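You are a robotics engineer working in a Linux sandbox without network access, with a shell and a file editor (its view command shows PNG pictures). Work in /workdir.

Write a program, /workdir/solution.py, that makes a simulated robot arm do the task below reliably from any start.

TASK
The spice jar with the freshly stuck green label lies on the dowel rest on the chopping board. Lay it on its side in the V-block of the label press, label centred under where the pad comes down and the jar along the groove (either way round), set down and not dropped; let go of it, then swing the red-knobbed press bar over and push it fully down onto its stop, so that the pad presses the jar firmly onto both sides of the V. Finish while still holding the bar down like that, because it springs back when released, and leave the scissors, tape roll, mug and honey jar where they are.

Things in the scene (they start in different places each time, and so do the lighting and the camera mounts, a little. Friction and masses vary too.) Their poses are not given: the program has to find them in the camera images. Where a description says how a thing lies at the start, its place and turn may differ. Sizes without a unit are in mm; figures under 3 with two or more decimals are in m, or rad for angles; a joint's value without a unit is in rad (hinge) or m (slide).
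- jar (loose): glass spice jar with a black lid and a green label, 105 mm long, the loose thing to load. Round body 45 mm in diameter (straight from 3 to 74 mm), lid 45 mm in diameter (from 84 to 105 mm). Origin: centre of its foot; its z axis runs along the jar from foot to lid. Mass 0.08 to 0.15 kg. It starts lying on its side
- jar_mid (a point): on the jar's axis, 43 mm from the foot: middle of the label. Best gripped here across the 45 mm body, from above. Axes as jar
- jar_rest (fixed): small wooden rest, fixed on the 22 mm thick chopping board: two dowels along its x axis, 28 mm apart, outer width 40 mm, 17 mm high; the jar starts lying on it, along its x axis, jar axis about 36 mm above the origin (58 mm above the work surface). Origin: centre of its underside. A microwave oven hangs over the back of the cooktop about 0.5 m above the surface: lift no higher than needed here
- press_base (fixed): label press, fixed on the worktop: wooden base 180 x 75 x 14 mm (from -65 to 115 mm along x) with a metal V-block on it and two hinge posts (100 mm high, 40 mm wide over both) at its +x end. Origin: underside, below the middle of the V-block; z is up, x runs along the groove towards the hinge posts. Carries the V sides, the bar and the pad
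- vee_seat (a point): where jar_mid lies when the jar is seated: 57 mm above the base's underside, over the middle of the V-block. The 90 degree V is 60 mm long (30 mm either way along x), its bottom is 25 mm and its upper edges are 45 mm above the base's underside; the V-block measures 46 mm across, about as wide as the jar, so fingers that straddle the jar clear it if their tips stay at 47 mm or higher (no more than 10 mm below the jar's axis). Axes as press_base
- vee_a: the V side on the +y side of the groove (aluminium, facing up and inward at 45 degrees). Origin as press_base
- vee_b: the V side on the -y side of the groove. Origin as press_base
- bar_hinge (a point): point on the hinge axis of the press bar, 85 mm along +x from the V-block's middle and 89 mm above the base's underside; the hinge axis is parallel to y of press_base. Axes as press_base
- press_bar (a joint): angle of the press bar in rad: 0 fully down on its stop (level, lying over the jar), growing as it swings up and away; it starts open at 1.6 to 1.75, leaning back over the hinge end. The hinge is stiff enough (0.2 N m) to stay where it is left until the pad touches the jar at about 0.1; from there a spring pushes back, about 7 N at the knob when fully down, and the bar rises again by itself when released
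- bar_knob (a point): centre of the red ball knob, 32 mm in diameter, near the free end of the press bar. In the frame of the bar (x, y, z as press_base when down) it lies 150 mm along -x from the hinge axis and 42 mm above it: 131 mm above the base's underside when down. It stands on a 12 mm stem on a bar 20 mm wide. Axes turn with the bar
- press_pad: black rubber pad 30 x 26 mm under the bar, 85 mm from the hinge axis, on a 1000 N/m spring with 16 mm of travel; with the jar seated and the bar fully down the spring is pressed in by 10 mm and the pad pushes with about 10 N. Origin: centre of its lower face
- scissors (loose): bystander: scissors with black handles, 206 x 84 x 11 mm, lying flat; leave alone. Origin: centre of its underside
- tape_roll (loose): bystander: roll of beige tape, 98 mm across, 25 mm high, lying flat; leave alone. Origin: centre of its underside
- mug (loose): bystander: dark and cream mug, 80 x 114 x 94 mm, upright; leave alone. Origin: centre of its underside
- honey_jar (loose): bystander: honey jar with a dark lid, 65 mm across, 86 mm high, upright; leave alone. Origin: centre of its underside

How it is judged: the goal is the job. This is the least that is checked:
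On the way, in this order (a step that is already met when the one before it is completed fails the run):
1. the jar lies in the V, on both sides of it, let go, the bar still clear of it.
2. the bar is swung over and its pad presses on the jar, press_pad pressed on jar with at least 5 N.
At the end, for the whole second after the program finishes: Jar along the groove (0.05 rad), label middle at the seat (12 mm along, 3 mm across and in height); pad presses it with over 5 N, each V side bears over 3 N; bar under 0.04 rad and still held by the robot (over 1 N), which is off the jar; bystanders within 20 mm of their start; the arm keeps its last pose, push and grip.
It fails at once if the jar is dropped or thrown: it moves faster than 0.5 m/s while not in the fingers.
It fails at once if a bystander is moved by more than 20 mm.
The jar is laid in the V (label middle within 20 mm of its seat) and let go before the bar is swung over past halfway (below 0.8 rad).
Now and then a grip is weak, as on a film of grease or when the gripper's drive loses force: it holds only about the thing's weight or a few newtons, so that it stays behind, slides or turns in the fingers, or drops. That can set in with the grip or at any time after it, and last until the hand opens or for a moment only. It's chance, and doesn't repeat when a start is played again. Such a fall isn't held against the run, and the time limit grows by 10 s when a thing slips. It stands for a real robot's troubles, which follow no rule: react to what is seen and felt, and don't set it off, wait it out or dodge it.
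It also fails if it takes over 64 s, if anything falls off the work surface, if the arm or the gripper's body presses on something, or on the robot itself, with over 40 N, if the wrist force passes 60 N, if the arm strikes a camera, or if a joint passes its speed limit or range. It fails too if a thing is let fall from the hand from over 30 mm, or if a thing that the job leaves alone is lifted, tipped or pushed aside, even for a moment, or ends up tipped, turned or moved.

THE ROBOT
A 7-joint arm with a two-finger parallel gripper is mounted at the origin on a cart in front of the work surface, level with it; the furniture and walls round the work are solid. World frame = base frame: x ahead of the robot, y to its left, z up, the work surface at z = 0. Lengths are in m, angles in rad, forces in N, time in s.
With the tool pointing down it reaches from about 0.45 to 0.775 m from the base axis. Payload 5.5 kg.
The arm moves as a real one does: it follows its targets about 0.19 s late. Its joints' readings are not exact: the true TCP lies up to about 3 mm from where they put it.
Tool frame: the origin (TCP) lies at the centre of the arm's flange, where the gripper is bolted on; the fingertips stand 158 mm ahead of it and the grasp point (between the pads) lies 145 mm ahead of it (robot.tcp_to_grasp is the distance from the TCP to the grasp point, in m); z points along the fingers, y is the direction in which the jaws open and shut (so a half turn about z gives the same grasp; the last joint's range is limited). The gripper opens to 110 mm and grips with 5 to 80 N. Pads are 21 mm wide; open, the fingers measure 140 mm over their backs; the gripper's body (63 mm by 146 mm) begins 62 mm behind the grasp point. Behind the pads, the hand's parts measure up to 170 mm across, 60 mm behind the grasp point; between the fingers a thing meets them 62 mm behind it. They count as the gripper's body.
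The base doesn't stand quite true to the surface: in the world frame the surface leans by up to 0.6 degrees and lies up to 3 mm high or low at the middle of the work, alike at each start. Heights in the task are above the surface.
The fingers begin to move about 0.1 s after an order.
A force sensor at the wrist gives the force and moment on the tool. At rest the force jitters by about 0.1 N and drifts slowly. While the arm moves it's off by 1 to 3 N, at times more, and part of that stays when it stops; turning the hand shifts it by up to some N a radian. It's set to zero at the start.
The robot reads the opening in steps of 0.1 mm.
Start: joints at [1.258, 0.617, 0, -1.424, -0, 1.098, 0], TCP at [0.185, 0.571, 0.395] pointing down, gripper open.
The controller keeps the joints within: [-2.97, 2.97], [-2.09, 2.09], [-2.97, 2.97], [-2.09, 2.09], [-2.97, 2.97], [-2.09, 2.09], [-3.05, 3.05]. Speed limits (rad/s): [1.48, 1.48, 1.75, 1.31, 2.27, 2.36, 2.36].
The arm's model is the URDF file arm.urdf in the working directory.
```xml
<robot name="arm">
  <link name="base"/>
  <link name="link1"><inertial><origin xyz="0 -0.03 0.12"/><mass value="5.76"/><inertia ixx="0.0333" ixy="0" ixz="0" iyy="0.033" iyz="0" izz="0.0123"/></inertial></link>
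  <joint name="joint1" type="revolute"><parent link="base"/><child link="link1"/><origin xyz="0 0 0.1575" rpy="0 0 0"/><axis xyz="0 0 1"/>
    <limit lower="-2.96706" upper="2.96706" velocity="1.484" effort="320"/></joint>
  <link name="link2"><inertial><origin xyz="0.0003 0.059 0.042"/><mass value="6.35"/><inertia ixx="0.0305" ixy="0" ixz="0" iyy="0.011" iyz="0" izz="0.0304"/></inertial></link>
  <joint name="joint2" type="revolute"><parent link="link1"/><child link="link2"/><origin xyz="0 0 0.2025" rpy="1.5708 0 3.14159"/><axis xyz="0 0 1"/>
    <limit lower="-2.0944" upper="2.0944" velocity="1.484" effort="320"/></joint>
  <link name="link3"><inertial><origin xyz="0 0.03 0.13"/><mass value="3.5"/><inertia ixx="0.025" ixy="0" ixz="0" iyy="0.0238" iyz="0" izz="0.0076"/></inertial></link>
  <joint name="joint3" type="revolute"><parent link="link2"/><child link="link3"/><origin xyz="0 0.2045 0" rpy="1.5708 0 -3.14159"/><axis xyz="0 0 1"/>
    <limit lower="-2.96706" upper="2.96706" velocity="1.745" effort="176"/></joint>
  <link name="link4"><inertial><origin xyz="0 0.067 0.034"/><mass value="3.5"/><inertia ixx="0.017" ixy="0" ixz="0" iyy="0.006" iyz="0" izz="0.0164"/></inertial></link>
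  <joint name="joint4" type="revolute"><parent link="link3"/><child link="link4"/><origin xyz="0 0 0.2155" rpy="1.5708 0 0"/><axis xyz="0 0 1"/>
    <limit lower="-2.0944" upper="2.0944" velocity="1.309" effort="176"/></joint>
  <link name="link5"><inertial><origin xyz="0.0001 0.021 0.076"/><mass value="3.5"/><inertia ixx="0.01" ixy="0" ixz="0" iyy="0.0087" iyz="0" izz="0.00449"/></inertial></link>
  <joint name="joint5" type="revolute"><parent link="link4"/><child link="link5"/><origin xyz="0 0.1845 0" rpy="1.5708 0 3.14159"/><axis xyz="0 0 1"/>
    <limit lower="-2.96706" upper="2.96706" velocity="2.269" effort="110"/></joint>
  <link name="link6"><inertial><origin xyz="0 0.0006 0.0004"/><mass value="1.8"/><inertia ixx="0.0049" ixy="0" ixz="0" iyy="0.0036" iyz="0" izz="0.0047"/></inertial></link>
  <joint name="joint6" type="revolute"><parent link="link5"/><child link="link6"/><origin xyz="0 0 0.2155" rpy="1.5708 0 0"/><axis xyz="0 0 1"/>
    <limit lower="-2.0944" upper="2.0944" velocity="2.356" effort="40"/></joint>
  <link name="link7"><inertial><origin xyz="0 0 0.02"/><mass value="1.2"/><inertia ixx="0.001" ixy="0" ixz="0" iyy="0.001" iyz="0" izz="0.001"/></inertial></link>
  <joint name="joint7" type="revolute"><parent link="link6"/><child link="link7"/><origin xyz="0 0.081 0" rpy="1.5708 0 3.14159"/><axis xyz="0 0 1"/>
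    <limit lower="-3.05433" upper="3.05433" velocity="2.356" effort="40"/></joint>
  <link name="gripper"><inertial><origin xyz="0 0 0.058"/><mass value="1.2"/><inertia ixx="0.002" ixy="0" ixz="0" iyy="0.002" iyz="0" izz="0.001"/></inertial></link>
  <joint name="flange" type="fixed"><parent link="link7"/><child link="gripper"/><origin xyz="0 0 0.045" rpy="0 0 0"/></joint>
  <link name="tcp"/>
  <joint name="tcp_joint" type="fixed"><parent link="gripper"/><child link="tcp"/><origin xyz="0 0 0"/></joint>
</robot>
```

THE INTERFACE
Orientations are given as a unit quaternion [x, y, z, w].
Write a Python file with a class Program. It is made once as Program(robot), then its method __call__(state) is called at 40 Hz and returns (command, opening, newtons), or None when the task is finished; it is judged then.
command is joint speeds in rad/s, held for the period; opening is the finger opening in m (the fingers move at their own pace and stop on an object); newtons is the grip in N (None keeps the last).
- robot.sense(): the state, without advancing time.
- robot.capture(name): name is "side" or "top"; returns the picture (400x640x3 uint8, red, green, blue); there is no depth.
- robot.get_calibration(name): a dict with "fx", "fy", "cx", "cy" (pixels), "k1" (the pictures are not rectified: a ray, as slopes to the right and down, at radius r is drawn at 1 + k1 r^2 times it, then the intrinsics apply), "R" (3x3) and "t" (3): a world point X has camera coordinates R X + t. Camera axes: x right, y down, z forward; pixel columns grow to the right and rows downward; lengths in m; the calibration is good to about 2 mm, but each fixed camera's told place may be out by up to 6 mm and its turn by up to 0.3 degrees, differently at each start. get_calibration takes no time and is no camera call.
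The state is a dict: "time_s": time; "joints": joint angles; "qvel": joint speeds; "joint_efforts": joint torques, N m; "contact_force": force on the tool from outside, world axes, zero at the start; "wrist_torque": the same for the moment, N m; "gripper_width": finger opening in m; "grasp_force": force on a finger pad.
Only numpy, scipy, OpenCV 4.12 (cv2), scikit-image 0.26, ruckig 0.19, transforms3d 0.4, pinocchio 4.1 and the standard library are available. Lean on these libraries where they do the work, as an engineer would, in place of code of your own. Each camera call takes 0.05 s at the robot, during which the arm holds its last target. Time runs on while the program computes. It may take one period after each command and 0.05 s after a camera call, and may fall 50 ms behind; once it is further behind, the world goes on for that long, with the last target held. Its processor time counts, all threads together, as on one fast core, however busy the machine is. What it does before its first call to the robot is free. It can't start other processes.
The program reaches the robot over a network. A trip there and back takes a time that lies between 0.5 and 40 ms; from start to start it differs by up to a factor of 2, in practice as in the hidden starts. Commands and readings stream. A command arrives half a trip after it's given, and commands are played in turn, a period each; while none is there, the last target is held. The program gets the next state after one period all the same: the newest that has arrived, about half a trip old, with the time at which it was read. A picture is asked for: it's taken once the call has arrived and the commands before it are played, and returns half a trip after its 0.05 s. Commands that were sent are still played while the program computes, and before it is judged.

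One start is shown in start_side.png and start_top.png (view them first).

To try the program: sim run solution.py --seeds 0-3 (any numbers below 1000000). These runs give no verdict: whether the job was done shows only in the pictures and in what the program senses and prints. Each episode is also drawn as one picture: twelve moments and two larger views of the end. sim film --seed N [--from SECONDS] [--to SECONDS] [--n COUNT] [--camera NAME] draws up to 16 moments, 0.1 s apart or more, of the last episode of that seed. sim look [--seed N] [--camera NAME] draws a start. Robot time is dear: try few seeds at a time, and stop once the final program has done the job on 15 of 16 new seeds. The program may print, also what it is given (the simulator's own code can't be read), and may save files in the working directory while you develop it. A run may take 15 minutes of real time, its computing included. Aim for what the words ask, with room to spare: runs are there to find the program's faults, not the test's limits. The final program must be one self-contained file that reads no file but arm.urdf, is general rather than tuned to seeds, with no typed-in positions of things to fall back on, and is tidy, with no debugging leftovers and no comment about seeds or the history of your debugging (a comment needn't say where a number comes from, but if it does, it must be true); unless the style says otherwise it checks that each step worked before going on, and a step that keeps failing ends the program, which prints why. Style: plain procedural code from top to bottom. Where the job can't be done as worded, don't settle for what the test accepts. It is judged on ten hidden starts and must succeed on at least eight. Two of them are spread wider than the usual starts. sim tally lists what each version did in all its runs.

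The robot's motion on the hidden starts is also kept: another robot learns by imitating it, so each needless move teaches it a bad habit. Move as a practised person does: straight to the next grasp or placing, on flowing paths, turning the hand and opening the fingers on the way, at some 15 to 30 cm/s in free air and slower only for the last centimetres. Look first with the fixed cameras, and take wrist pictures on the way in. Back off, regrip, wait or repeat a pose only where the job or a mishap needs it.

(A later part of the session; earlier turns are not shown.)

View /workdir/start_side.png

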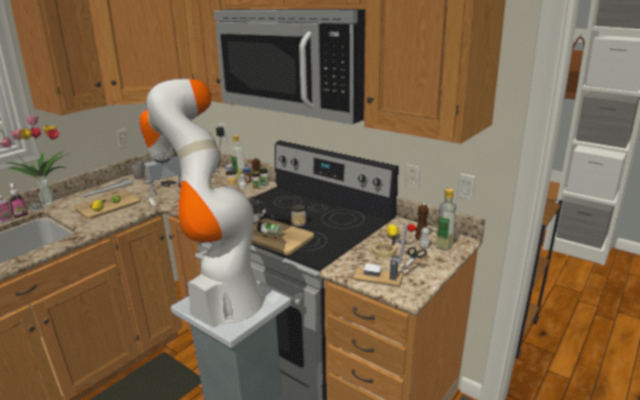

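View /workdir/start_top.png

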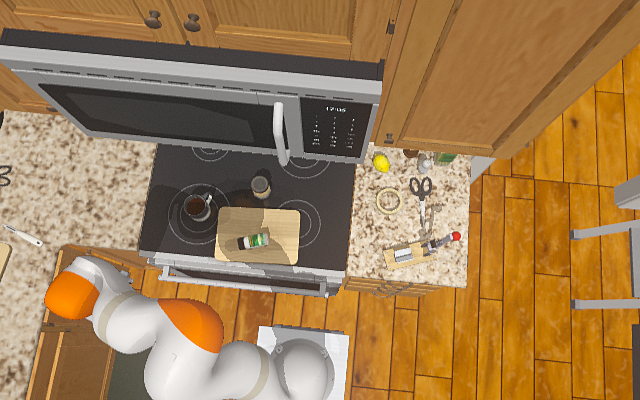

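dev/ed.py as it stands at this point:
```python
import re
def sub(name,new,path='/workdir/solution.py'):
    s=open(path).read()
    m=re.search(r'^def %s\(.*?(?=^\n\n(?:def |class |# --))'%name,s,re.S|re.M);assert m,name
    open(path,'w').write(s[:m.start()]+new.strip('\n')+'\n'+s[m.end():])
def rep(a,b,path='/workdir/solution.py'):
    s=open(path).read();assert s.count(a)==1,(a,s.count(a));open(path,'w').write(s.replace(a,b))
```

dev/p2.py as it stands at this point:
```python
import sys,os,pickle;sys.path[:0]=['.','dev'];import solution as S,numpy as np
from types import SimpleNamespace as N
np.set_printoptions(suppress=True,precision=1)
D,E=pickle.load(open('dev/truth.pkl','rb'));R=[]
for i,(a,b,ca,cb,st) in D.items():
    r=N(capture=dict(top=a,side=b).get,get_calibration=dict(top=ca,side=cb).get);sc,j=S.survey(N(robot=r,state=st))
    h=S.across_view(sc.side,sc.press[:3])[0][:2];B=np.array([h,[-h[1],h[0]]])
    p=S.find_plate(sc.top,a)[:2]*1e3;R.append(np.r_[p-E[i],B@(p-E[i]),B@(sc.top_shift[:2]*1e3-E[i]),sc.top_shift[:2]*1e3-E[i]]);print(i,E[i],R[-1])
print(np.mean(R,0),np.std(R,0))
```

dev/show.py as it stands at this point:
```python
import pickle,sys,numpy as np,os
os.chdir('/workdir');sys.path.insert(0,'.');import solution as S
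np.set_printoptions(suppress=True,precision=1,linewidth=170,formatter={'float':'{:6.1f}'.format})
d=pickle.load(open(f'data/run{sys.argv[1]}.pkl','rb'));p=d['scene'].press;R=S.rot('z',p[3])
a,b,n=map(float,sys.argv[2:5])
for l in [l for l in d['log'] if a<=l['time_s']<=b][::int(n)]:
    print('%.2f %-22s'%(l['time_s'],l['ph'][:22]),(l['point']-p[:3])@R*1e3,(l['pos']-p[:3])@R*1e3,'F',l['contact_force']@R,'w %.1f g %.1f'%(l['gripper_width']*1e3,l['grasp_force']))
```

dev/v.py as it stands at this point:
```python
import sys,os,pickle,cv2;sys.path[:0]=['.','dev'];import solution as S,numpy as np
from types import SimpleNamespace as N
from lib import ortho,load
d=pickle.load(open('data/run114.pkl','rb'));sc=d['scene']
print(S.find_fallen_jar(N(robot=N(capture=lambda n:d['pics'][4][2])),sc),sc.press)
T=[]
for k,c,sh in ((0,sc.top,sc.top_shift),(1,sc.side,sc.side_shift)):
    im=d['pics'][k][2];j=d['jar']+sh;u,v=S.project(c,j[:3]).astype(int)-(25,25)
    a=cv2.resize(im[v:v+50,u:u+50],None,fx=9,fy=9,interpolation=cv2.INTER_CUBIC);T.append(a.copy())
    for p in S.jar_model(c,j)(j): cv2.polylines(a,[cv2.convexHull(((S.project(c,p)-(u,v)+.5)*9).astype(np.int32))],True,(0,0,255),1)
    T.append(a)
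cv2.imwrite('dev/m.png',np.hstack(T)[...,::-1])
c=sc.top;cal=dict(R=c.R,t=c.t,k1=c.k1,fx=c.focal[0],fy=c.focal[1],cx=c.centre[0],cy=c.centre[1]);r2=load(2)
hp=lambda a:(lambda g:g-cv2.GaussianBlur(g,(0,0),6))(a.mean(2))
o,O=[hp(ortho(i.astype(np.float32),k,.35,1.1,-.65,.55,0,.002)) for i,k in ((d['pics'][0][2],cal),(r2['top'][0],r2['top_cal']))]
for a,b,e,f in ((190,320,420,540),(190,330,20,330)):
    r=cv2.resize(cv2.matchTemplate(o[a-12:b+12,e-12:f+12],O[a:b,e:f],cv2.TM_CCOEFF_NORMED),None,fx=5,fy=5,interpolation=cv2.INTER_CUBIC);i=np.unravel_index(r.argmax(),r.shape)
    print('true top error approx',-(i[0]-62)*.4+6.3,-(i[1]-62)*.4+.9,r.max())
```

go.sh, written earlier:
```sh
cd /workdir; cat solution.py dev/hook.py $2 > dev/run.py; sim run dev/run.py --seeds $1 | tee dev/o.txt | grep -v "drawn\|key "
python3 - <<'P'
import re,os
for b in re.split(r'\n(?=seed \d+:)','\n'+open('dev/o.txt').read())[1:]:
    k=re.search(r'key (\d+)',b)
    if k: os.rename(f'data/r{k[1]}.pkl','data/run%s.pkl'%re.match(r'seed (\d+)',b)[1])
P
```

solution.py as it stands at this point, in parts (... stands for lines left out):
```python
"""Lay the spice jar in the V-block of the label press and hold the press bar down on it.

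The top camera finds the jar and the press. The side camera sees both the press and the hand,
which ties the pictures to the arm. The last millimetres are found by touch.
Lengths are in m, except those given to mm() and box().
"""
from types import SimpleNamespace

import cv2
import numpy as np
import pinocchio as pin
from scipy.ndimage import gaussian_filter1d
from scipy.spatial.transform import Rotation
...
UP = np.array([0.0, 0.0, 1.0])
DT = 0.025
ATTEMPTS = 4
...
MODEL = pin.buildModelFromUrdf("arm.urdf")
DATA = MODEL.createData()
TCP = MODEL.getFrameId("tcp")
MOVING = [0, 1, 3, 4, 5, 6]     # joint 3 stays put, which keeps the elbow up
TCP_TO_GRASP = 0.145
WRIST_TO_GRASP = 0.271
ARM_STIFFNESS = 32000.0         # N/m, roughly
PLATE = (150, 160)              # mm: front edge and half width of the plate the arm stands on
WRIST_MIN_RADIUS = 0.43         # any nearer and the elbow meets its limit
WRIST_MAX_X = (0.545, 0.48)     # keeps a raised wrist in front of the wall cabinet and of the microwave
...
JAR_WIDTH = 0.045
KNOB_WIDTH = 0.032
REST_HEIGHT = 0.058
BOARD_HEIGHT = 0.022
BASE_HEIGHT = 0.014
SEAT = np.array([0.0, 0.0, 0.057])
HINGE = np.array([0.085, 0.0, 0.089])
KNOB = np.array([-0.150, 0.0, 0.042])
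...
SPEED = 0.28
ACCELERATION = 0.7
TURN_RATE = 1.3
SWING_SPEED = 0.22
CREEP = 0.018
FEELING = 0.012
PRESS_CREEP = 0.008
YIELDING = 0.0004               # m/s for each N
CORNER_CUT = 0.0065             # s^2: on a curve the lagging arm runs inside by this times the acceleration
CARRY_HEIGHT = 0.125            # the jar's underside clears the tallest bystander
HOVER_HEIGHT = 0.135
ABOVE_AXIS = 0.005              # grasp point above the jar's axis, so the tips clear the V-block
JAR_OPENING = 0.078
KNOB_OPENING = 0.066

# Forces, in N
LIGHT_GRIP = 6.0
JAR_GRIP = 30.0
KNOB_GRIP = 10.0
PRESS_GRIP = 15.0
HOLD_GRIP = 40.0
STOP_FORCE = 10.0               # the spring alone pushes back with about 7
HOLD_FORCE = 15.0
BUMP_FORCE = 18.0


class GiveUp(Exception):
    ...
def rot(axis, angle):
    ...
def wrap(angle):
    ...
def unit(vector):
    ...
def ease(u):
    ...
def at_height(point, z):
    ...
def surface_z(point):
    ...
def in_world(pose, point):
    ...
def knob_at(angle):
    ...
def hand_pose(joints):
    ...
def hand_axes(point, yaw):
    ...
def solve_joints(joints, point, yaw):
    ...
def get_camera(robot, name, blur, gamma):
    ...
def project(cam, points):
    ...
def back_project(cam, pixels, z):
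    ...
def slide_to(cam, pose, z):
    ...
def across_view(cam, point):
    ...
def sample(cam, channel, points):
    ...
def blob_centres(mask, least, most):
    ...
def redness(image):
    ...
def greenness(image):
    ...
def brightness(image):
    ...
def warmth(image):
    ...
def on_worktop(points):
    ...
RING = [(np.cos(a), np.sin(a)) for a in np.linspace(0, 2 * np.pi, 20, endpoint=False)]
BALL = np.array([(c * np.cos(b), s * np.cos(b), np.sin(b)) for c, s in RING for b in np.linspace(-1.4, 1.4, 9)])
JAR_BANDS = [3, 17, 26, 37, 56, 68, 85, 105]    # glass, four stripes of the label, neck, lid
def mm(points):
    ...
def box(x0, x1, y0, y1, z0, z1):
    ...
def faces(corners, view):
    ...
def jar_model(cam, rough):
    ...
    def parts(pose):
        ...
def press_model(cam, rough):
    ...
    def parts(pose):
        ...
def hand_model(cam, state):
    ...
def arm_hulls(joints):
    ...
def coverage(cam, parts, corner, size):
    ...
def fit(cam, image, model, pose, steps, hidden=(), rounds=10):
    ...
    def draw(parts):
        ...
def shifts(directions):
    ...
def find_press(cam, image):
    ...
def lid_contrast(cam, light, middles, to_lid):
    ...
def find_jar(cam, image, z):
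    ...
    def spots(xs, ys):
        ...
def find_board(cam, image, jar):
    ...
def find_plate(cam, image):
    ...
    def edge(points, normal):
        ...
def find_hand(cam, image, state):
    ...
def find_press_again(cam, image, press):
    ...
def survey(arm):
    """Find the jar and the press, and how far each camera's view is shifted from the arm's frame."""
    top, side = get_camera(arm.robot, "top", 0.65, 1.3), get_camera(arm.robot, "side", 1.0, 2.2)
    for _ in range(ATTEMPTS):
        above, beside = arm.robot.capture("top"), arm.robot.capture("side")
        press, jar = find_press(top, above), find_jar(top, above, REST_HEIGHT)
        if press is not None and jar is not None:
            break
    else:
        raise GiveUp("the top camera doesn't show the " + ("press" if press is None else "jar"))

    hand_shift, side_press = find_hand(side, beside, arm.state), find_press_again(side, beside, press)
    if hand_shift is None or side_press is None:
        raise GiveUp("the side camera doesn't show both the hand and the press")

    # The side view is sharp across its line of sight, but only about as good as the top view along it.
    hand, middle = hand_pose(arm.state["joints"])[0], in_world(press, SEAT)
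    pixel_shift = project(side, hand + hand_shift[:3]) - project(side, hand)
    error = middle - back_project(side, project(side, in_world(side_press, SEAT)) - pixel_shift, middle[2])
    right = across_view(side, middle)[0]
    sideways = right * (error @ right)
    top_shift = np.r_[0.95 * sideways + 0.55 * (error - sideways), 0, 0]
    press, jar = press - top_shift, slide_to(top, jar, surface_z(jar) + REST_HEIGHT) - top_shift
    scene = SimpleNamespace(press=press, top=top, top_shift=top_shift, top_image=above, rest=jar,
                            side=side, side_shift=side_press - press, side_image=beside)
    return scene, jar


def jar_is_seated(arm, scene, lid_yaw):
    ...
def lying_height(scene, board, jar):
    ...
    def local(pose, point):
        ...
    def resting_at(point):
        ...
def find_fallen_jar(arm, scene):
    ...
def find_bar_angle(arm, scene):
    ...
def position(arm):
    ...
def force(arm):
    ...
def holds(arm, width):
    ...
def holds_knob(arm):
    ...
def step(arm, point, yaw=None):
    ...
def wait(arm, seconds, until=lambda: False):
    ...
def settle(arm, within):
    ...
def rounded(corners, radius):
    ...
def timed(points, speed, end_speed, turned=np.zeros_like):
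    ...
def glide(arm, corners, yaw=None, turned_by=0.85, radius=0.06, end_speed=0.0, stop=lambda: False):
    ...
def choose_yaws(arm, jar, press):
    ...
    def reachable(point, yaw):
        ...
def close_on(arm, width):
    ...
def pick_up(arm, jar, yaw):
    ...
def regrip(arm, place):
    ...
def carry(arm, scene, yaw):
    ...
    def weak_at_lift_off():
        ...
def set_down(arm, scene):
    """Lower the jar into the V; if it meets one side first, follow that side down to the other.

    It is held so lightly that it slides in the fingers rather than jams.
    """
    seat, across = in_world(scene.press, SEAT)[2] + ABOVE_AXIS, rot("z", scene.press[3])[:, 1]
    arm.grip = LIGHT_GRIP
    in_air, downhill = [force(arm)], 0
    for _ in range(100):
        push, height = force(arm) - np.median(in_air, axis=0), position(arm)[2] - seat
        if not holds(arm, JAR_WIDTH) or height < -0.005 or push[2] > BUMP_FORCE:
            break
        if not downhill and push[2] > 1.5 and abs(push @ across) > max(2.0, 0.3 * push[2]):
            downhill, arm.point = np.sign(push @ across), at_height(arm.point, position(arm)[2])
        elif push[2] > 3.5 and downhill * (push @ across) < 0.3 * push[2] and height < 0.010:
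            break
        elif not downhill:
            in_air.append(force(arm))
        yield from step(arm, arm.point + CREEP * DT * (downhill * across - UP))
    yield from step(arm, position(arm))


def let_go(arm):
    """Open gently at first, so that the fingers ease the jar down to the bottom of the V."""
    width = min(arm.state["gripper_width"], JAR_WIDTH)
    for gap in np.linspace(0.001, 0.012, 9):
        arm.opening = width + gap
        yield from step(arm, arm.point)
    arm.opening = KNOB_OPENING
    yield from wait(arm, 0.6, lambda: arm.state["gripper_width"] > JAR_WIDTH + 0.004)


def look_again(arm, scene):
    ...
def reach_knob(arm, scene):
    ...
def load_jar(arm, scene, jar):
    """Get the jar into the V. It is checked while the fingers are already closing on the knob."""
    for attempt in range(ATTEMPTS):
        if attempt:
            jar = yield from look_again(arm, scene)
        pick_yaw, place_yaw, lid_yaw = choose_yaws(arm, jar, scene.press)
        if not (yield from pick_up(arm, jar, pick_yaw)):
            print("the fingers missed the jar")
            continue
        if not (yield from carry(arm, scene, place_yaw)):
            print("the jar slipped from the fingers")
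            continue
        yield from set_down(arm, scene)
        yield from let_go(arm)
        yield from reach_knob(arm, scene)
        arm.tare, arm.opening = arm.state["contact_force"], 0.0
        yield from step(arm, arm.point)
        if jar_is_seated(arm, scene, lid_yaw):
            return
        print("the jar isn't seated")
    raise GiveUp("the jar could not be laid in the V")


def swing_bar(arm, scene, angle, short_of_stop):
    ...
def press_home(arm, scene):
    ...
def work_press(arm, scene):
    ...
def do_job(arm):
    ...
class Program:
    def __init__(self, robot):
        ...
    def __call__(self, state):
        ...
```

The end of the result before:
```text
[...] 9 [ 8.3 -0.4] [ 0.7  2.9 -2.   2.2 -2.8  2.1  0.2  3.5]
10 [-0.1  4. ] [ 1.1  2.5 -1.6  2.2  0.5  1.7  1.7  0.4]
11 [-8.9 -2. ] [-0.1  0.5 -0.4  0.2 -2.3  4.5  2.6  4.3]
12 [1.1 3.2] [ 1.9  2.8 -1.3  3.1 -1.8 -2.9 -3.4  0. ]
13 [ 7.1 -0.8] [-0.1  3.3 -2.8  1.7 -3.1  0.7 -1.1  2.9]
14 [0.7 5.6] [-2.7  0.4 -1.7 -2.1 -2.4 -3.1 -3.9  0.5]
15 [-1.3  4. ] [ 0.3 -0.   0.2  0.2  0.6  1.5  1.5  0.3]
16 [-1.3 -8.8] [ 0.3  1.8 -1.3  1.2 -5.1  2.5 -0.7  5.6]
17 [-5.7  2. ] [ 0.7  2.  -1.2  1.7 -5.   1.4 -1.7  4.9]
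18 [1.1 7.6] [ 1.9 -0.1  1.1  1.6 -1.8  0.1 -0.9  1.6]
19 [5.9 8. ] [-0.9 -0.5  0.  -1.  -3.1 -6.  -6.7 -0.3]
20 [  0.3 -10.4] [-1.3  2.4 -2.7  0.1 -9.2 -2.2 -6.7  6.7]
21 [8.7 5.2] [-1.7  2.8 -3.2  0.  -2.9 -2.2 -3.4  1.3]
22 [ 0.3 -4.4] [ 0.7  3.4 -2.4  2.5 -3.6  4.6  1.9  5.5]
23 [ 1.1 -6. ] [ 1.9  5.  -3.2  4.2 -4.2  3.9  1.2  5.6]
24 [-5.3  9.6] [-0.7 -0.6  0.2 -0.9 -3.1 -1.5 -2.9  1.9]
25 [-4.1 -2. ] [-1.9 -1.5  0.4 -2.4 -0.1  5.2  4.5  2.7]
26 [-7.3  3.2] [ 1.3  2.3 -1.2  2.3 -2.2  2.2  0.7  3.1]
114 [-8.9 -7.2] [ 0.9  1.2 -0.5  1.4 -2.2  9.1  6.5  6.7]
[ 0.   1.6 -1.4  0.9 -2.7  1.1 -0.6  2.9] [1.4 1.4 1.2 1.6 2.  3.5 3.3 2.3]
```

```bash
cd /workdir; cat > dev/e13.py <<'E'
from ed import *
s=open('/workdir/solution.py').read();a=s.index("    # The side view is sharp");b=s.index("    press, jar = press - top_shift")
rep(s[a:b],'''    # The side view is sharp across its line of sight and coarse along it; the plate serves in both directions.
    hand, middle = hand_pose(arm.state["joints"])[0], in_world(press, SEAT)
    pixel_shift = project(side, hand + hand_shift[:3]) - project(side, hand)
    by_side = middle - back_project(side, project(side, in_world(side_press, SEAT)) - pixel_shift, middle[2])
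    by_plate, trust_across, trust_along = find_plate(top, above), 0.4, 0.15
    if by_plate is None:
        by_plate, trust_across, trust_along = np.zeros(3), 0.95, 0.55
    right, gap = across_view(side, middle)[0], by_side - by_plate
    sideways = right * (gap @ right)
    top_shift = np.r_[by_plate + trust_across * sideways + trust_along * (gap - sideways), 0, 0]
''')
rep('''The top camera finds the jar and the press. The side camera sees both the press and the hand,
which ties the pictures to the arm. The last millimetres are found by touch.''','''The top camera finds the jar and the press. The arm's mounting plate, seen from above, and its hand,
seen from the side, tie the pictures to the arm. The last millimetres are found by touch.''')
s=open('/workdir/solution.py').read();a=s.index("    seat, across = in_world(scene.press, SEAT)[2]");b=s.index("\n\ndef let_go")
rep(s[a:b],'''    seat, across = in_world(scene.press, SEAT) + ABOVE_AXIS * UP, rot("z", scene.press[3])[:, 1]
    arm.grip = LIGHT_GRIP
    in_air, downhill = [force(arm)], 0
    for _ in range(100):
        push, off = force(arm) - np.median(in_air, axis=0), position(arm) - seat
        upward, sideways = push[2], push @ across
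        if not holds(arm, JAR_WIDTH) or off[2] < -0.005 or downhill * off @ across > 0.008 or upward > BUMP_FORCE:
            break
        if downhill:
            if downhill * sideways < -1.5 or (upward > 9 and downhill * sideways < 0.3 * upward):
                break
        elif off[2] < 0.010 and upward > 1.5 and abs(sideways) > max(2.0, 0.3 * upward):
            downhill, arm.point = np.sign(sideways), at_height(arm.point, position(arm)[2])
        elif off[2] < 0.010 and upward > 3.5:
            break
        else:
            in_air.append(force(arm))
        yield from step(arm, arm.point + CREEP * DT * (downhill * across - UP))
    yield from step(arm, position(arm))
''')
E
cd dev; python3 e13.py; cd ..; OMP_NUM_THREADS=1 python3 dev/p2.py | tail -9; cat > dev/off12.py <<'E'

_pu=pick_up
def pick_up(arm,jar,yaw,first=[True]):
    """dev only: the first grasp is 14 mm off along the jar, to exercise the regrasp from the V"""
    if first.pop() if first else False: jar=jar+np.r_[.014*np.cos(jar[3]),.014*np.sin(jar[3]),0,0,0]*(1 if int(jar[0]*1e5)%2 else -1)
    return (yield from _pu(arm,jar,yaw))
E
bash dev/go.sh 114,20; for s in 114 20; do python3 dev/show.py $s 0 22 3 | grep "set_down\|let_go\|close_on " | cut -c1-140; done; bash dev/go.sh 27,28 dev/off12.py
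```

```text
20 [  0.3 -10.4] [-1.3  2.4 -2.7  0.2 -5.3 -1.1 -3.7  3.9]
21 [8.7 5.2] [-1.7  2.8 -3.2  0.  -3.2  0.7 -1.1  3. ]
22 [ 0.3 -4.4] [ 0.7  3.4 -2.4  2.5 -2.9  3.1  1.   4.1]
23 [ 1.1 -6. ] [ 1.9  5.  -3.2  4.2 -3.6  4.4  1.9  5.4]
24 [-5.3  9.6] [-0.7 -0.6  0.2 -0.9 -1.4 -1.1 -1.7  0.6]
25 [-4.1 -2. ] [-1.9 -1.5  0.4 -2.4  0.2 -1.2 -0.9 -0.8]
26 [-7.3  3.2] [ 1.3  2.3 -1.2  2.3 -1.8  2.   0.8  2.6]
114 [-8.9 -7.2] [ 0.9  1.2 -0.5  1.4 -1.2  2.3  1.3  2.2]
[ 0.   1.6 -1.4  0.9 -2.   1.1 -0.2  2.2] [1.4 1.4 1.2 1.6 1.2 1.8 1.6 1.4]
seed 114: ran (14.37 s, 0.28 s of it while the program computed)
  peaks (forces smoothed over 0.04 s; joint_speed as a share of its limit): {'wrist_N': 23.48, 'joint_speed': 0.73}
  printed:
    press [ 0.4483 -0.2794 -0.0033 -1.3231  1.7193] jar [0.4806 0.1423 0.0577 0.6234 0.    ] shift [-0.0076 -0.0049]
    the jar lies -1.0 mm along the groove from its seat and +1.5 mm above it
    done: holding the bar on its stop with 17 N
    end force [-2.9  1.5 16. ] t 11.9833
seed 20: ran (14.02 s, 0.37 s of it while the program computed)
  peaks (forces smoothed over 0.04 s; joint_speed as a share of its limit): {'wrist_N': 27.27, 'joint_speed': 0.65}
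  printed:
    press [ 0.4536 -0.2956 -0.0034 -1.403   1.6616] jar [0.4643 0.1374 0.0576 1.1632 0.    ] shift [-0.0034 -0.0064]
    the jar lies +2.2 mm along the groove from its seat and -2.7 mm above it
    done: holding the bar on its stop with 17 N
    end force [-3.7  0.8 16.3] t 11.6333
2 run
6.21 set_down               [   0.0    0.0   69.1] [  -1.5    0.8   79.8] F [  -0.4    0.1   -2.6] w 44.9 g 30.0
6.28 set_down               [   0.0    0.0   67.8] [  -0.7    0.3   75.0] F [  -0.6    0.2   -1.7] w 45.3 g 6.0
6.36 set_down               [   0.0    0.0   66.4] [  -0.3    0.1   72.0] F [  -0.3   -0.1   -1.7] w 45.3 g 6.0
6.43 set_down               [   0.0    0.0   65.1] [  -0.2    0.1   70.0] F [  -0.4    0.1   -1.4] w 45.3 g 6.0
6.51 set_down               [   0.0    0.0   63.7] [  -0.1    0.0   68.2] F [  -0.0   -0.1   -1.2] w 45.3 g 6.0
6.58 set_down               [   0.0    0.0   62.4] [  -0.0    0.0   66.7] F [   0.1   -0.1   -1.1] w 45.3 g 6.0
6.66 set_down               [   0.0    0.0   61.0] [  -0.0    0.0   65.3] F [  -0.6   -0.5   -1.4] w 45.3 g 6.0
6.73 set_down               [   0.0    1.4   63.5] [   0.1    0.4   64.1] F [  -1.1    5.9    4.6] w 45.3 g 6.0
6.81 set_down               [   0.0    2.7   62.2] [   0.1    0.8   63.4] F [  -0.6    5.0    4.4] w 45.3 g 6.0
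6.88 set_down               [   0.0    4.1   60.8] [   0.1    1.0   63.4] F [  -0.1    1.0    0.9] w 45.3 g 6.0
6.96 set_down               [   0.0    5.4   59.5] [   0.1    1.7   62.8] F [   0.3   -0.4   -0.8] w 45.3 g 6.0
7.03 set_down               [   0.0    2.7   61.9] [   0.0    2.7   61.9] F [  -0.1   -6.9    5.2] w 45.3 g 6.0
7.11 let_go                 [   0.0    2.7   61.9] [   0.0    3.4   60.8] F [   0.1   -7.6    4.6] w 45.3 g 6.0
7.18 let_go                 [   0.0    2.7   61.9] [   0.1    3.6   60.7] F [  -0.1   -1.0   -0.6] w 45.3 g 6.0
7.26 let_go                 [   0.0    2.7   61.9] [   0.0    3.4   61.2] F [  -0.1    0.1    0.2] w 47.3 g 0.0
9.21 close_on               [ 148.7    0.7  231.2] [ 148.3    0.7  231.2] F [  -1.2   12.5   -3.9] w 33.3 g 6.0
3.51 pick_up/close_on       [-425.1   82.8   66.5] [-425.1   82.8   66.5] F [  -1.8   -1.5    3.5] w 45.3 g 5.7
6.06 set_down               [   0.0    0.0   69.1] [  -1.5    0.5   79.2] F [   0.8   -0.5   -2.5] w 44.9 g 30.0
6.13 set_down               [   0.0    0.0   67.8] [  -0.7    0.2   74.6] F [  -0.1   -0.2   -1.6] w 45.3 g 6.0
6.21 set_down               [   0.0    0.0   66.4] [  -0.4    0.1   71.8] F [   0.3   -0.0   -1.0] w 45.3 g 6.0
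6.28 set_down               [   0.0    0.0   65.1] [  -0.2    0.0   69.8] F [  -0.5   -0.3   -0.9] w 45.3 g 6.0
6.36 set_down               [   0.0    0.0   63.7] [  -0.1   -0.0   68.2] F [  -0.0   -0.4   -0.8] w 45.3 g 6.0
6.43 set_down               [   0.0    0.0   62.4] [  -0.0    0.0   66.7] F [   0.2   -0.5   -1.0] w 45.3 g 6.0
6.51 set_down               [   0.0    0.0   61.0] [  -0.1   -0.0   65.3] F [   0.1   -0.1   -1.2] w 45.3 g 6.0
6.58 set_down               [   0.0   -0.5   63.5] [  -0.0   -0.1   63.9] F [   1.0   -5.7    4.7] w 45.3 g 6.0
6.66 set_down               [   0.0   -1.8   62.1] [   0.0   -0.5   62.6] F [   0.4   -8.5    4.3] w 45.3 g 6.0
6.73 set_down               [   0.0   -3.2   60.8] [   0.0   -0.7   62.3] F [   0.1   -4.1    1.9] w 45.3 g 6.0
6.81 set_down               [   0.0   -4.5   59.4] [   0.0   -1.0   62.2] F [  -0.1    0.4   -1.0] w 45.3 g 6.0
6.88 let_go                 [   0.0   -1.5   61.8] [   0.1   -1.6   61.7] F [   0.2    7.4    5.8] w 45.3 g 6.0
6.96 let_go                 [   0.0   -1.5   61.8] [   0.2   -2.1   61.1] F [   0.2    7.0    4.4] w 45.3 g 6.0
7.03 let_go                 [   0.0   -1.5   61.8] [   0.1   -2.1   61.2] F [   0.3    1.0    0.4] w 45.6 g 0.7
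7.11 let_go/wait            [   0.0   -1.5   61.8] [   0.0   -2.0   61.4] F [   0.1   -0.2   -0.3] w 48.4 g 0.0
8.98 close_on               [ 140.4   -0.0  234.5] [ 140.0   -0.2  234.5] F [   1.3  -12.3    1.7] w 36.6 g 6.1
9.06 close_on               [ 140.4   -1.6  234.5] [ 140.3   -0.8  234.4] F [  -0.6  -12.2    0.7] w 35.3 g 6.0
seed 27: ran (25.02 s, 0.47 s of it while the program computed)
  peaks (forces smoothed over 0.04 s; joint_speed as a share of its limit): {'wrist_N': 26.93, 'joint_speed': 0.74}
  printed:
    press [ 0.4762 -0.2418 -0.003  -1.5047  1.7454] jar [0.4911 0.3175 0.0589 0.7043 0.    ] shift [ 0.005  -0.0045]
    the jar lies +14.7 mm along the groove from its seat and +4.2 mm above it
    the jar isn't seated
    the jar lies +2.0 mm along the groove from its seat and +3.0 mm above it
    done: holding the bar on its stop with 18 N
    end force [-3.3  1.3 17. ] t 22.625
seed 28: ran (25.23 s, 0.55 s of it while the program computed)
  peaks (forces smoothed over 0.04 s; joint_speed as a share of its limit): {'wrist_N': 24.36, 'joint_speed': 0.51}
  printed:
    press [ 0.4946 -0.2585 -0.0031 -1.6487  1.63  ] jar [0.4345 0.206  0.0582 1.9617 0.    ] shift [0.0013 0.0063]
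    the jar isn't seated
    the jar lies +7.0 mm along the groove from its seat and +2.2 mm above it
    done: holding the bar on its stop with 15 N
    end force [-3.5  0.1 14.7] t 22.8417
2 run
```

```bash
cd /workdir; cat > dev/v.py <<'E'
import sys,os,pickle,cv2;sys.path[:0]=['.','dev'];import solution as S,numpy as np
from types import SimpleNamespace as N
d=pickle.load(open('data/run28.pkl','rb'));sc=d['scene'];print([(n,round(t,1)) for n,t,_ in d['pics']])
j=S.find_fallen_jar(N(robot=N(capture=lambda n:d['pics'][4][2])),sc);print((j[:3]-sc.press[:3])@S.rot('z',sc.press[3]),j[3]-sc.press[3])
def crop(k):
    n,t,im=d['pics'][k];c=getattr(sc,n);sh=sc.side_shift if n=='side' else sc.top_shift
    u,v=S.project(c,sc.press[:3]+[0,-.02,.06]).astype(int)-(35,28)
    a=cv2.resize(im[v:v+56,u:u+70],None,fx=8,fy=8,interpolation=cv2.INTER_CUBIC)
    j=np.r_[sc.press[:3]+sh[:3]+S.SEAT,sc.press[3]+np.pi,0]
    P=S.jar_model(c,j)(j)
    for p in S.press_model(c,sc.press)(sc.press+sh) if k in(0,1) else P[:2]+P[-2:]: cv2.polylines(a,[cv2.convexHull(((S.project(c,p)-(u,v)+.5)*8).astype(np.int32))],True,(0,0,255),1)
    return a
T=[crop(k) for k in (0,1,2,4,5,6)]
cv2.imwrite('dev/m.png',np.vstack([np.hstack(T[i:i+3]) for i in range(0,len(T),3)])[...,::-1])
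E
python3 dev/v.py;python3 dev/show.py 28 13 22 4 | grep "set_down\|let_go\|close_on" | cut -c1-140
```

View /workdir/dev/m.png

```text
[('top', 0), ('side', 0), ('side', 8.3), ('top', 11.4), ('top', 11.8), ('side', 20.1), ('side', 23.8)]
[-0.08258091  0.00332915  0.03011619] 3.2127568551190597
17.32 set_down               [   0.0    0.0   68.7] [  -1.1    0.1   78.7] F [  -0.1    0.1   -2.9] w 45.9 g 5.9
17.42 set_down               [   0.0    0.0   66.9] [  -0.5   -0.0   73.2] F [   0.6   -0.0   -1.6] w 45.9 g 5.9
17.52 set_down               [   0.0    0.0   65.1] [  -0.2   -0.0   70.1] F [   0.6    0.1   -0.9] w 45.9 g 5.9
17.62 set_down               [   0.0    0.0   63.3] [  -0.1   -0.0   67.7] F [   0.0    0.4   -0.6] w 45.9 g 5.9
17.72 set_down               [   0.0    0.0   61.5] [  -0.0   -0.0   65.8] F [   0.1   -0.7    0.2] w 45.9 g 5.9
17.82 set_down               [   0.0    0.0   59.7] [   0.0    0.0   64.0] F [   0.8    0.9    0.5] w 45.8 g 5.9
17.92 set_down               [   0.0    0.0   57.9] [   0.1    0.1   62.2] F [   0.3    1.5    0.5] w 45.6 g 5.9
18.02 set_down               [   0.0    0.5   59.9] [   0.0    0.2   60.4] F [  -0.1    3.5    3.5] w 45.5 g 6.0
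18.12 set_down               [   0.0    2.3   58.1] [   0.1    0.7   59.0] F [  -0.5    4.8    6.8] w 45.3 g 6.0
18.22 let_go                 [   0.0    0.8   59.0] [   0.0    0.8   58.9] F [  -0.7   -4.3    9.2] w 45.3 g 6.0
18.32 let_go                 [   0.0    0.8   59.0] [   0.0    1.0   58.4] F [   0.3   -5.7    5.2] w 45.3 g 6.0
18.42 let_go                 [   0.0    0.8   59.0] [   0.1    1.1   58.7] F [   0.1    0.1    0.1] w 47.3 g 0.0
20.19 close_on/wait          [ 135.8    0.0  236.3] [ 134.3    0.0  236.2] F [   0.4    0.3    0.0] w 66.0 g 0.0
20.29 close_on/wait          [ 135.8    0.0  236.3] [ 135.2    0.0  236.2] F [  -0.1    0.2    0.0] w 40.1 g 0.0
```

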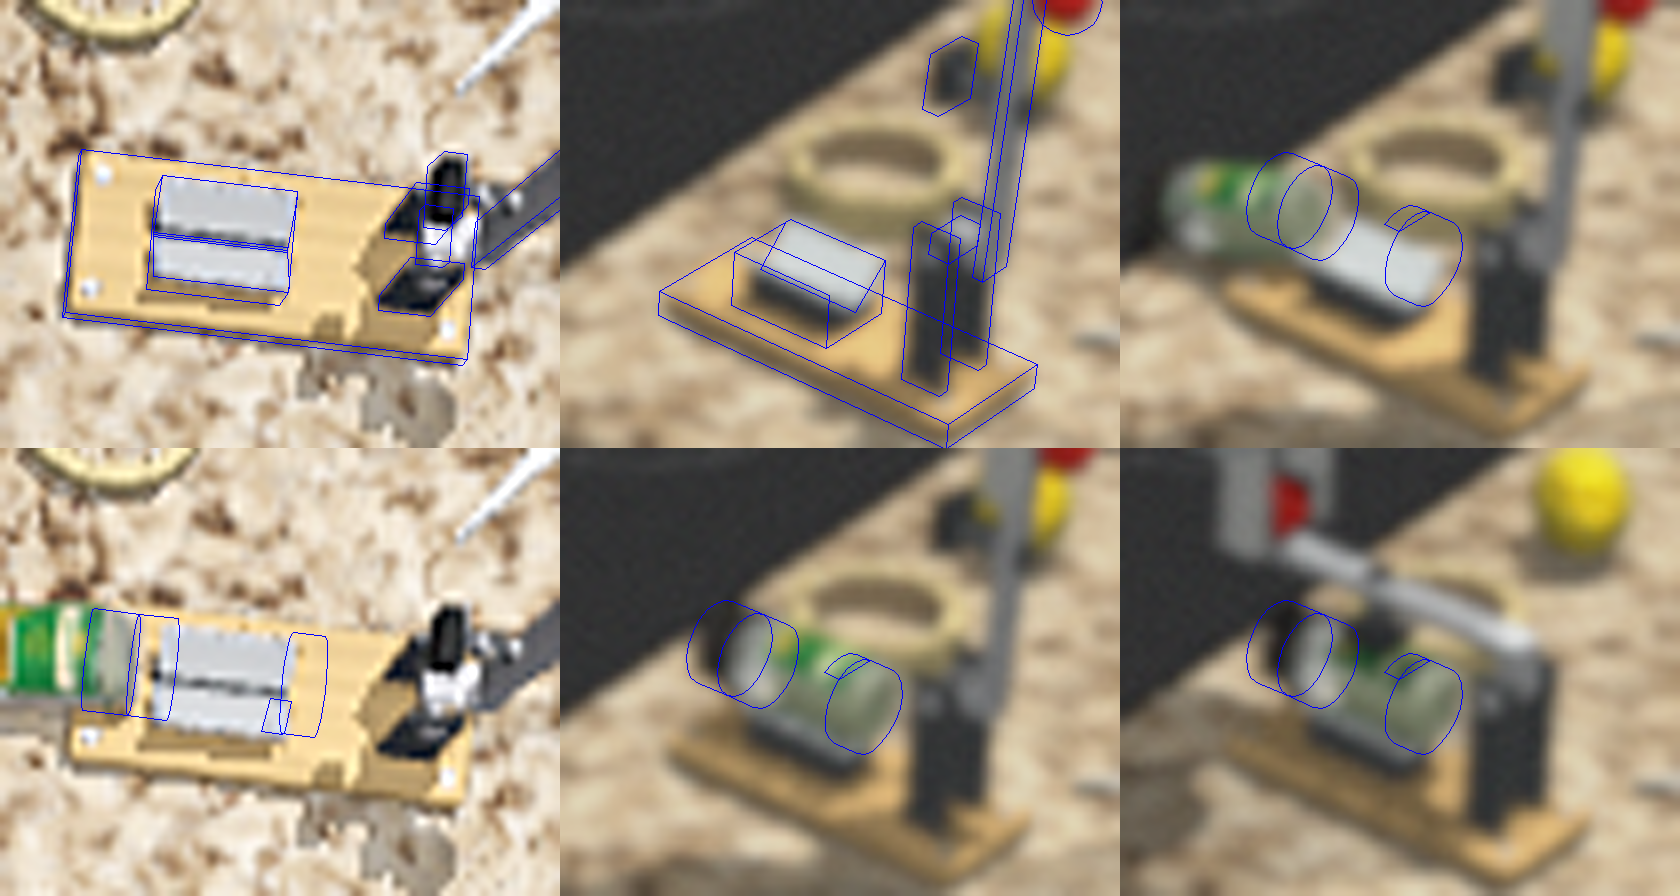

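```bash
cd /workdir; cd dev; python3 - <<'E'
from ed import *
rep("    arm.grip = LIGHT_GRIP\n    in_air","    arm.grip = PLACING_GRIP\n    in_air")
rep("JAR_GRIP = 30.0\n","JAR_GRIP = 30.0\nPLACING_GRIP = 8.5\n")
rep("        yield from reach_knob(arm, scene)\n        arm.tare, arm.opening = arm.state[\"contact_force\"], 0.0\n","        yield from reach_knob(arm, scene)\n        arm.tare, arm.opening, arm.grip = arm.state[\"contact_force\"], 0.0, LIGHT_GRIP\n")
E
cd ..; python3 -m pyflakes solution.py; awk 'length>120{print FNR}' solution.py; grep -n "print(" solution.py | cut -c1-110; (sim run solution.py --seeds 200-207; sim run solution.py --seeds 208-215) | grep -v "drawn\|printed:" | sed 's/(forces smoothed.*limit)//'; sim tally | tail -4
```

```text
540:    print(f"the jar lies {1e3 * along:+.1f} mm along the groove from its seat and {1e3 * up:+.1f} mm above
659:            print("the hand bumped into something")
761:            print("the grip feels weak")
852:            print("the fingers missed the jar")
855:            print("the jar slipped from the fingers")
864:        print("the jar isn't seated")
916:            print("the knob isn't held")
941:        print(f"done: holding the bar on its stop with {force(arm)[2]:.0f} N")
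943:        print("giving up:", reason)
seed 200: ran (13.04 s, 0.3 s of it while the program computed)
  peaks : {'wrist_N': 25.63, 'joint_speed': 0.68}
    the jar lies +0.4 mm along the groove from its seat and +0.6 mm above it
    done: holding the bar on its stop with 17 N
seed 201: ran (12.57 s, 0.31 s of it while the program computed)
  peaks : {'wrist_N': 23.35, 'joint_speed': 0.58}
    the jar lies -0.7 mm along the groove from its seat and +0.9 mm above it
    done: holding the bar on its stop with 14 N
seed 202: ran (12.52 s, 0.33 s of it while the program computed)
  peaks : {'wrist_N': 23.09, 'joint_speed': 0.54}
    the jar lies +2.3 mm along the groove from its seat and +1.1 mm above it
    done: holding the bar on its stop with 15 N
seed 203: ran (12.68 s, 0.34 s of it while the program computed)
  peaks : {'wrist_N': 27.77, 'joint_speed': 0.65}
    the jar lies +1.6 mm along the groove from its seat and +2.0 mm above it
    done: holding the bar on its stop with 16 N
seed 204: ran (13.02 s, 0.33 s of it while the program computed)
  peaks : {'wrist_N': 26.9, 'joint_speed': 0.75}
    the jar lies -1.7 mm along the groove from its seat and +0.2 mm above it
    done: holding the bar on its stop with 18 N
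seed 205: ran (12.36 s, 0.32 s of it while the program computed)
  peaks : {'wrist_N': 26.51, 'joint_speed': 0.4}
    the jar lies -1.6 mm along the groove from its seat and -2.7 mm above it
    done: holding the bar on its stop with 18 N
seed 206: ran (12.82 s, 0.29 s of it while the program computed)
  peaks : {'wrist_N': 25.92, 'joint_speed': 0.61}
    the jar lies +0.9 mm along the groove from its seat and +0.2 mm above it
    done: holding the bar on its stop with 17 N
seed 207: ran (13.0 s, 0.32 s of it while the program computed)
  peaks : {'wrist_N': 26.45, 'joint_speed': 0.51}
    the jar lies +1.3 mm along the groove from its seat and +1.3 mm above it
    done: holding the bar on its stop with 16 N
8 run
seed 208: ran (13.07 s, 0.32 s of it while the program computed)
  peaks : {'wrist_N': 24.98, 'joint_speed': 0.65}
    the jar lies +0.6 mm along the groove from its seat and +2.4 mm above it
    done: holding the bar on its stop with 18 N
seed 209: ran (13.1 s, 0.33 s of it while the program computed)
  peaks : {'wrist_N': 22.01, 'joint_speed': 0.55}
    the jar lies +1.5 mm along the groove from its seat and +1.5 mm above it
    done: holding the bar on its stop with 15 N
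seed 210: ran (12.81 s, 0.28 s of it while the program computed)
  peaks : {'wrist_N': 24.54, 'joint_speed': 0.52}
    the jar lies -1.5 mm along the groove from its seat and +0.9 mm above it
    done: holding the bar on its stop with 16 N
seed 211: ran (12.73 s, 0.33 s of it while the program computed)
  peaks : {'wrist_N': 25.65, 'joint_speed': 0.76}
    the jar lies -0.9 mm along the groove from its seat and -2.3 mm above it
    done: holding the bar on its stop with 17 N
seed 212: ran (12.58 s, 0.29 s of it while the program computed)
  peaks : {'wrist_N': 26.04, 'joint_speed': 0.57}
    the jar lies +0.7 mm along the groove from its seat and +5.8 mm above it
    done: holding the bar on its stop with 17 N
seed 213: ran (12.9 s, 0.39 s of it while the program computed)
  peaks : {'wrist_N': 24.75, 'joint_speed': 0.58}
    the jar lies +0.3 mm along the groove from its seat and +3.0 mm above it
    done: holding the bar on its stop with 16 N
seed 214: ran (12.59 s, 0.39 s of it while the program computed)
  peaks : {'wrist_N': 29.36, 'joint_speed': 0.74}
    the jar lies +2.0 mm along the groove from its seat and +0.3 mm above it
    done: holding the bar on its stop with 19 N
seed 215: ran (13.76 s, 0.31 s of it while the program computed)
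  peaks : {'wrist_N': 24.69, 'joint_speed': 0.74}
    the grip feels weak
    the jar lies -0.0 mm along the groove from its seat and +0.8 mm above it
    done: holding the bar on its stop with 16 N
8 run
version 18, dev/run.py: 1 runs, on seeds 114; peak wrist force 40 N, highest fall 1 mm, largest shift of a thing to be left alone 0 mm
version 19, dev/run.py: 2 runs, on seeds 20,114; peak wrist force 27 N, highest fall 0 mm, largest shift of a thing to be left alone 0 mm
version 20, dev/run.py: 2 runs, on seeds 27-28; peak wrist force 27 N, highest fall 7 mm, largest shift of a thing to be left alone 0 mm
version 21, solution.py as it stands: 16 runs, on seeds 200-215; peak wrist force 29 N, highest fall 0 mm, largest shift of a thing to be left alone 0 mm
```

```bash
cd /workdir; python3 - <<'E'
import cv2,glob
T=[cv2.resize(cv2.imread(glob.glob(f'pics/film_*_{s}.png')[0])[860:1020,860:1040],None,fx=3,fy=3,interpolation=cv2.INTER_CUBIC) for s in (212,205,215)]
cv2.imwrite('dev/m.png',cv2.hconcat(T))
E
wc -l solution.py; grep "^def " solution.py | cut -d'(' -f1 | sort | uniq -d; grep -n -i "seed\|debug\|open(\|pickle" solution.py; sim tally | cut -c1-190
```

View /workdir/dev/m.png

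```text
953 solution.py
versions 1-9: 34 runs
version 10, dev/run.py: 4 runs, on seeds 2,13-15; peak wrist force 31 N, highest fall 69 mm, largest shift of a thing to be left alone 14 mm
version 11, dev/run.py: 2 runs, on seeds 12,16; peak wrist force 32 N, highest fall 1 mm, largest shift of a thing to be left alone 0 mm
version 12, dev/run.py: 2 runs, on seeds 12,17; peak wrist force 51 N, highest fall 0 mm, largest shift of a thing to be left alone 0 mm
version 13, dev/run.py: 4 runs, on seeds 18-21; peak wrist force 45 N, highest fall 855 mm, largest shift of a thing to be left alone 0 mm
version 14, dev/run.py: 4 runs, on seeds 17,21-23; peak wrist force 30 N, highest fall 1 mm, largest shift of a thing to be left alone 0 mm
version 15, dev/run.py: 3 runs, on seeds 24-26; peak wrist force 27 N, highest fall 0 mm, largest shift of a thing to be left alone 0 mm
version 16, solution.py: 16 runs, on seeds 100-115; peak wrist force 52 N, highest fall 8 mm, largest shift of a thing to be left alone 0 mm
version 17, dev/run.py: 1 runs, on seeds 114; peak wrist force 61 N, highest fall 1 mm, largest shift of a thing to be left alone 0 mm
version 18, dev/run.py: 1 runs, on seeds 114; peak wrist force 40 N, highest fall 1 mm, largest shift of a thing to be left alone 0 mm
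version 19, dev/run.py: 2 runs, on seeds 20,114; peak wrist force 27 N, highest fall 0 mm, largest shift of a thing to be left alone 0 mm
version 20, dev/run.py: 2 runs, on seeds 27-28; peak wrist force 27 N, highest fall 7 mm, largest shift of a thing to be left alone 0 mm
version 21, solution.py as it stands: 16 runs, on seeds 200-215; peak wrist force 29 N, highest fall 0 mm, largest shift of a thing to be left alone 0 mm
```

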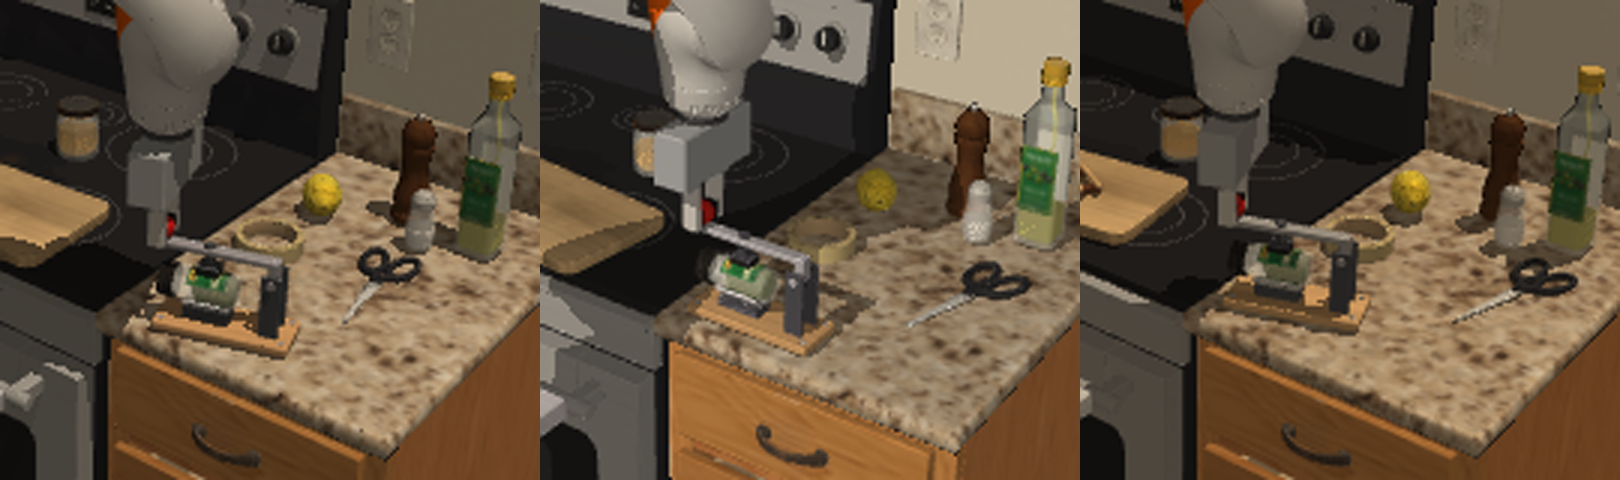

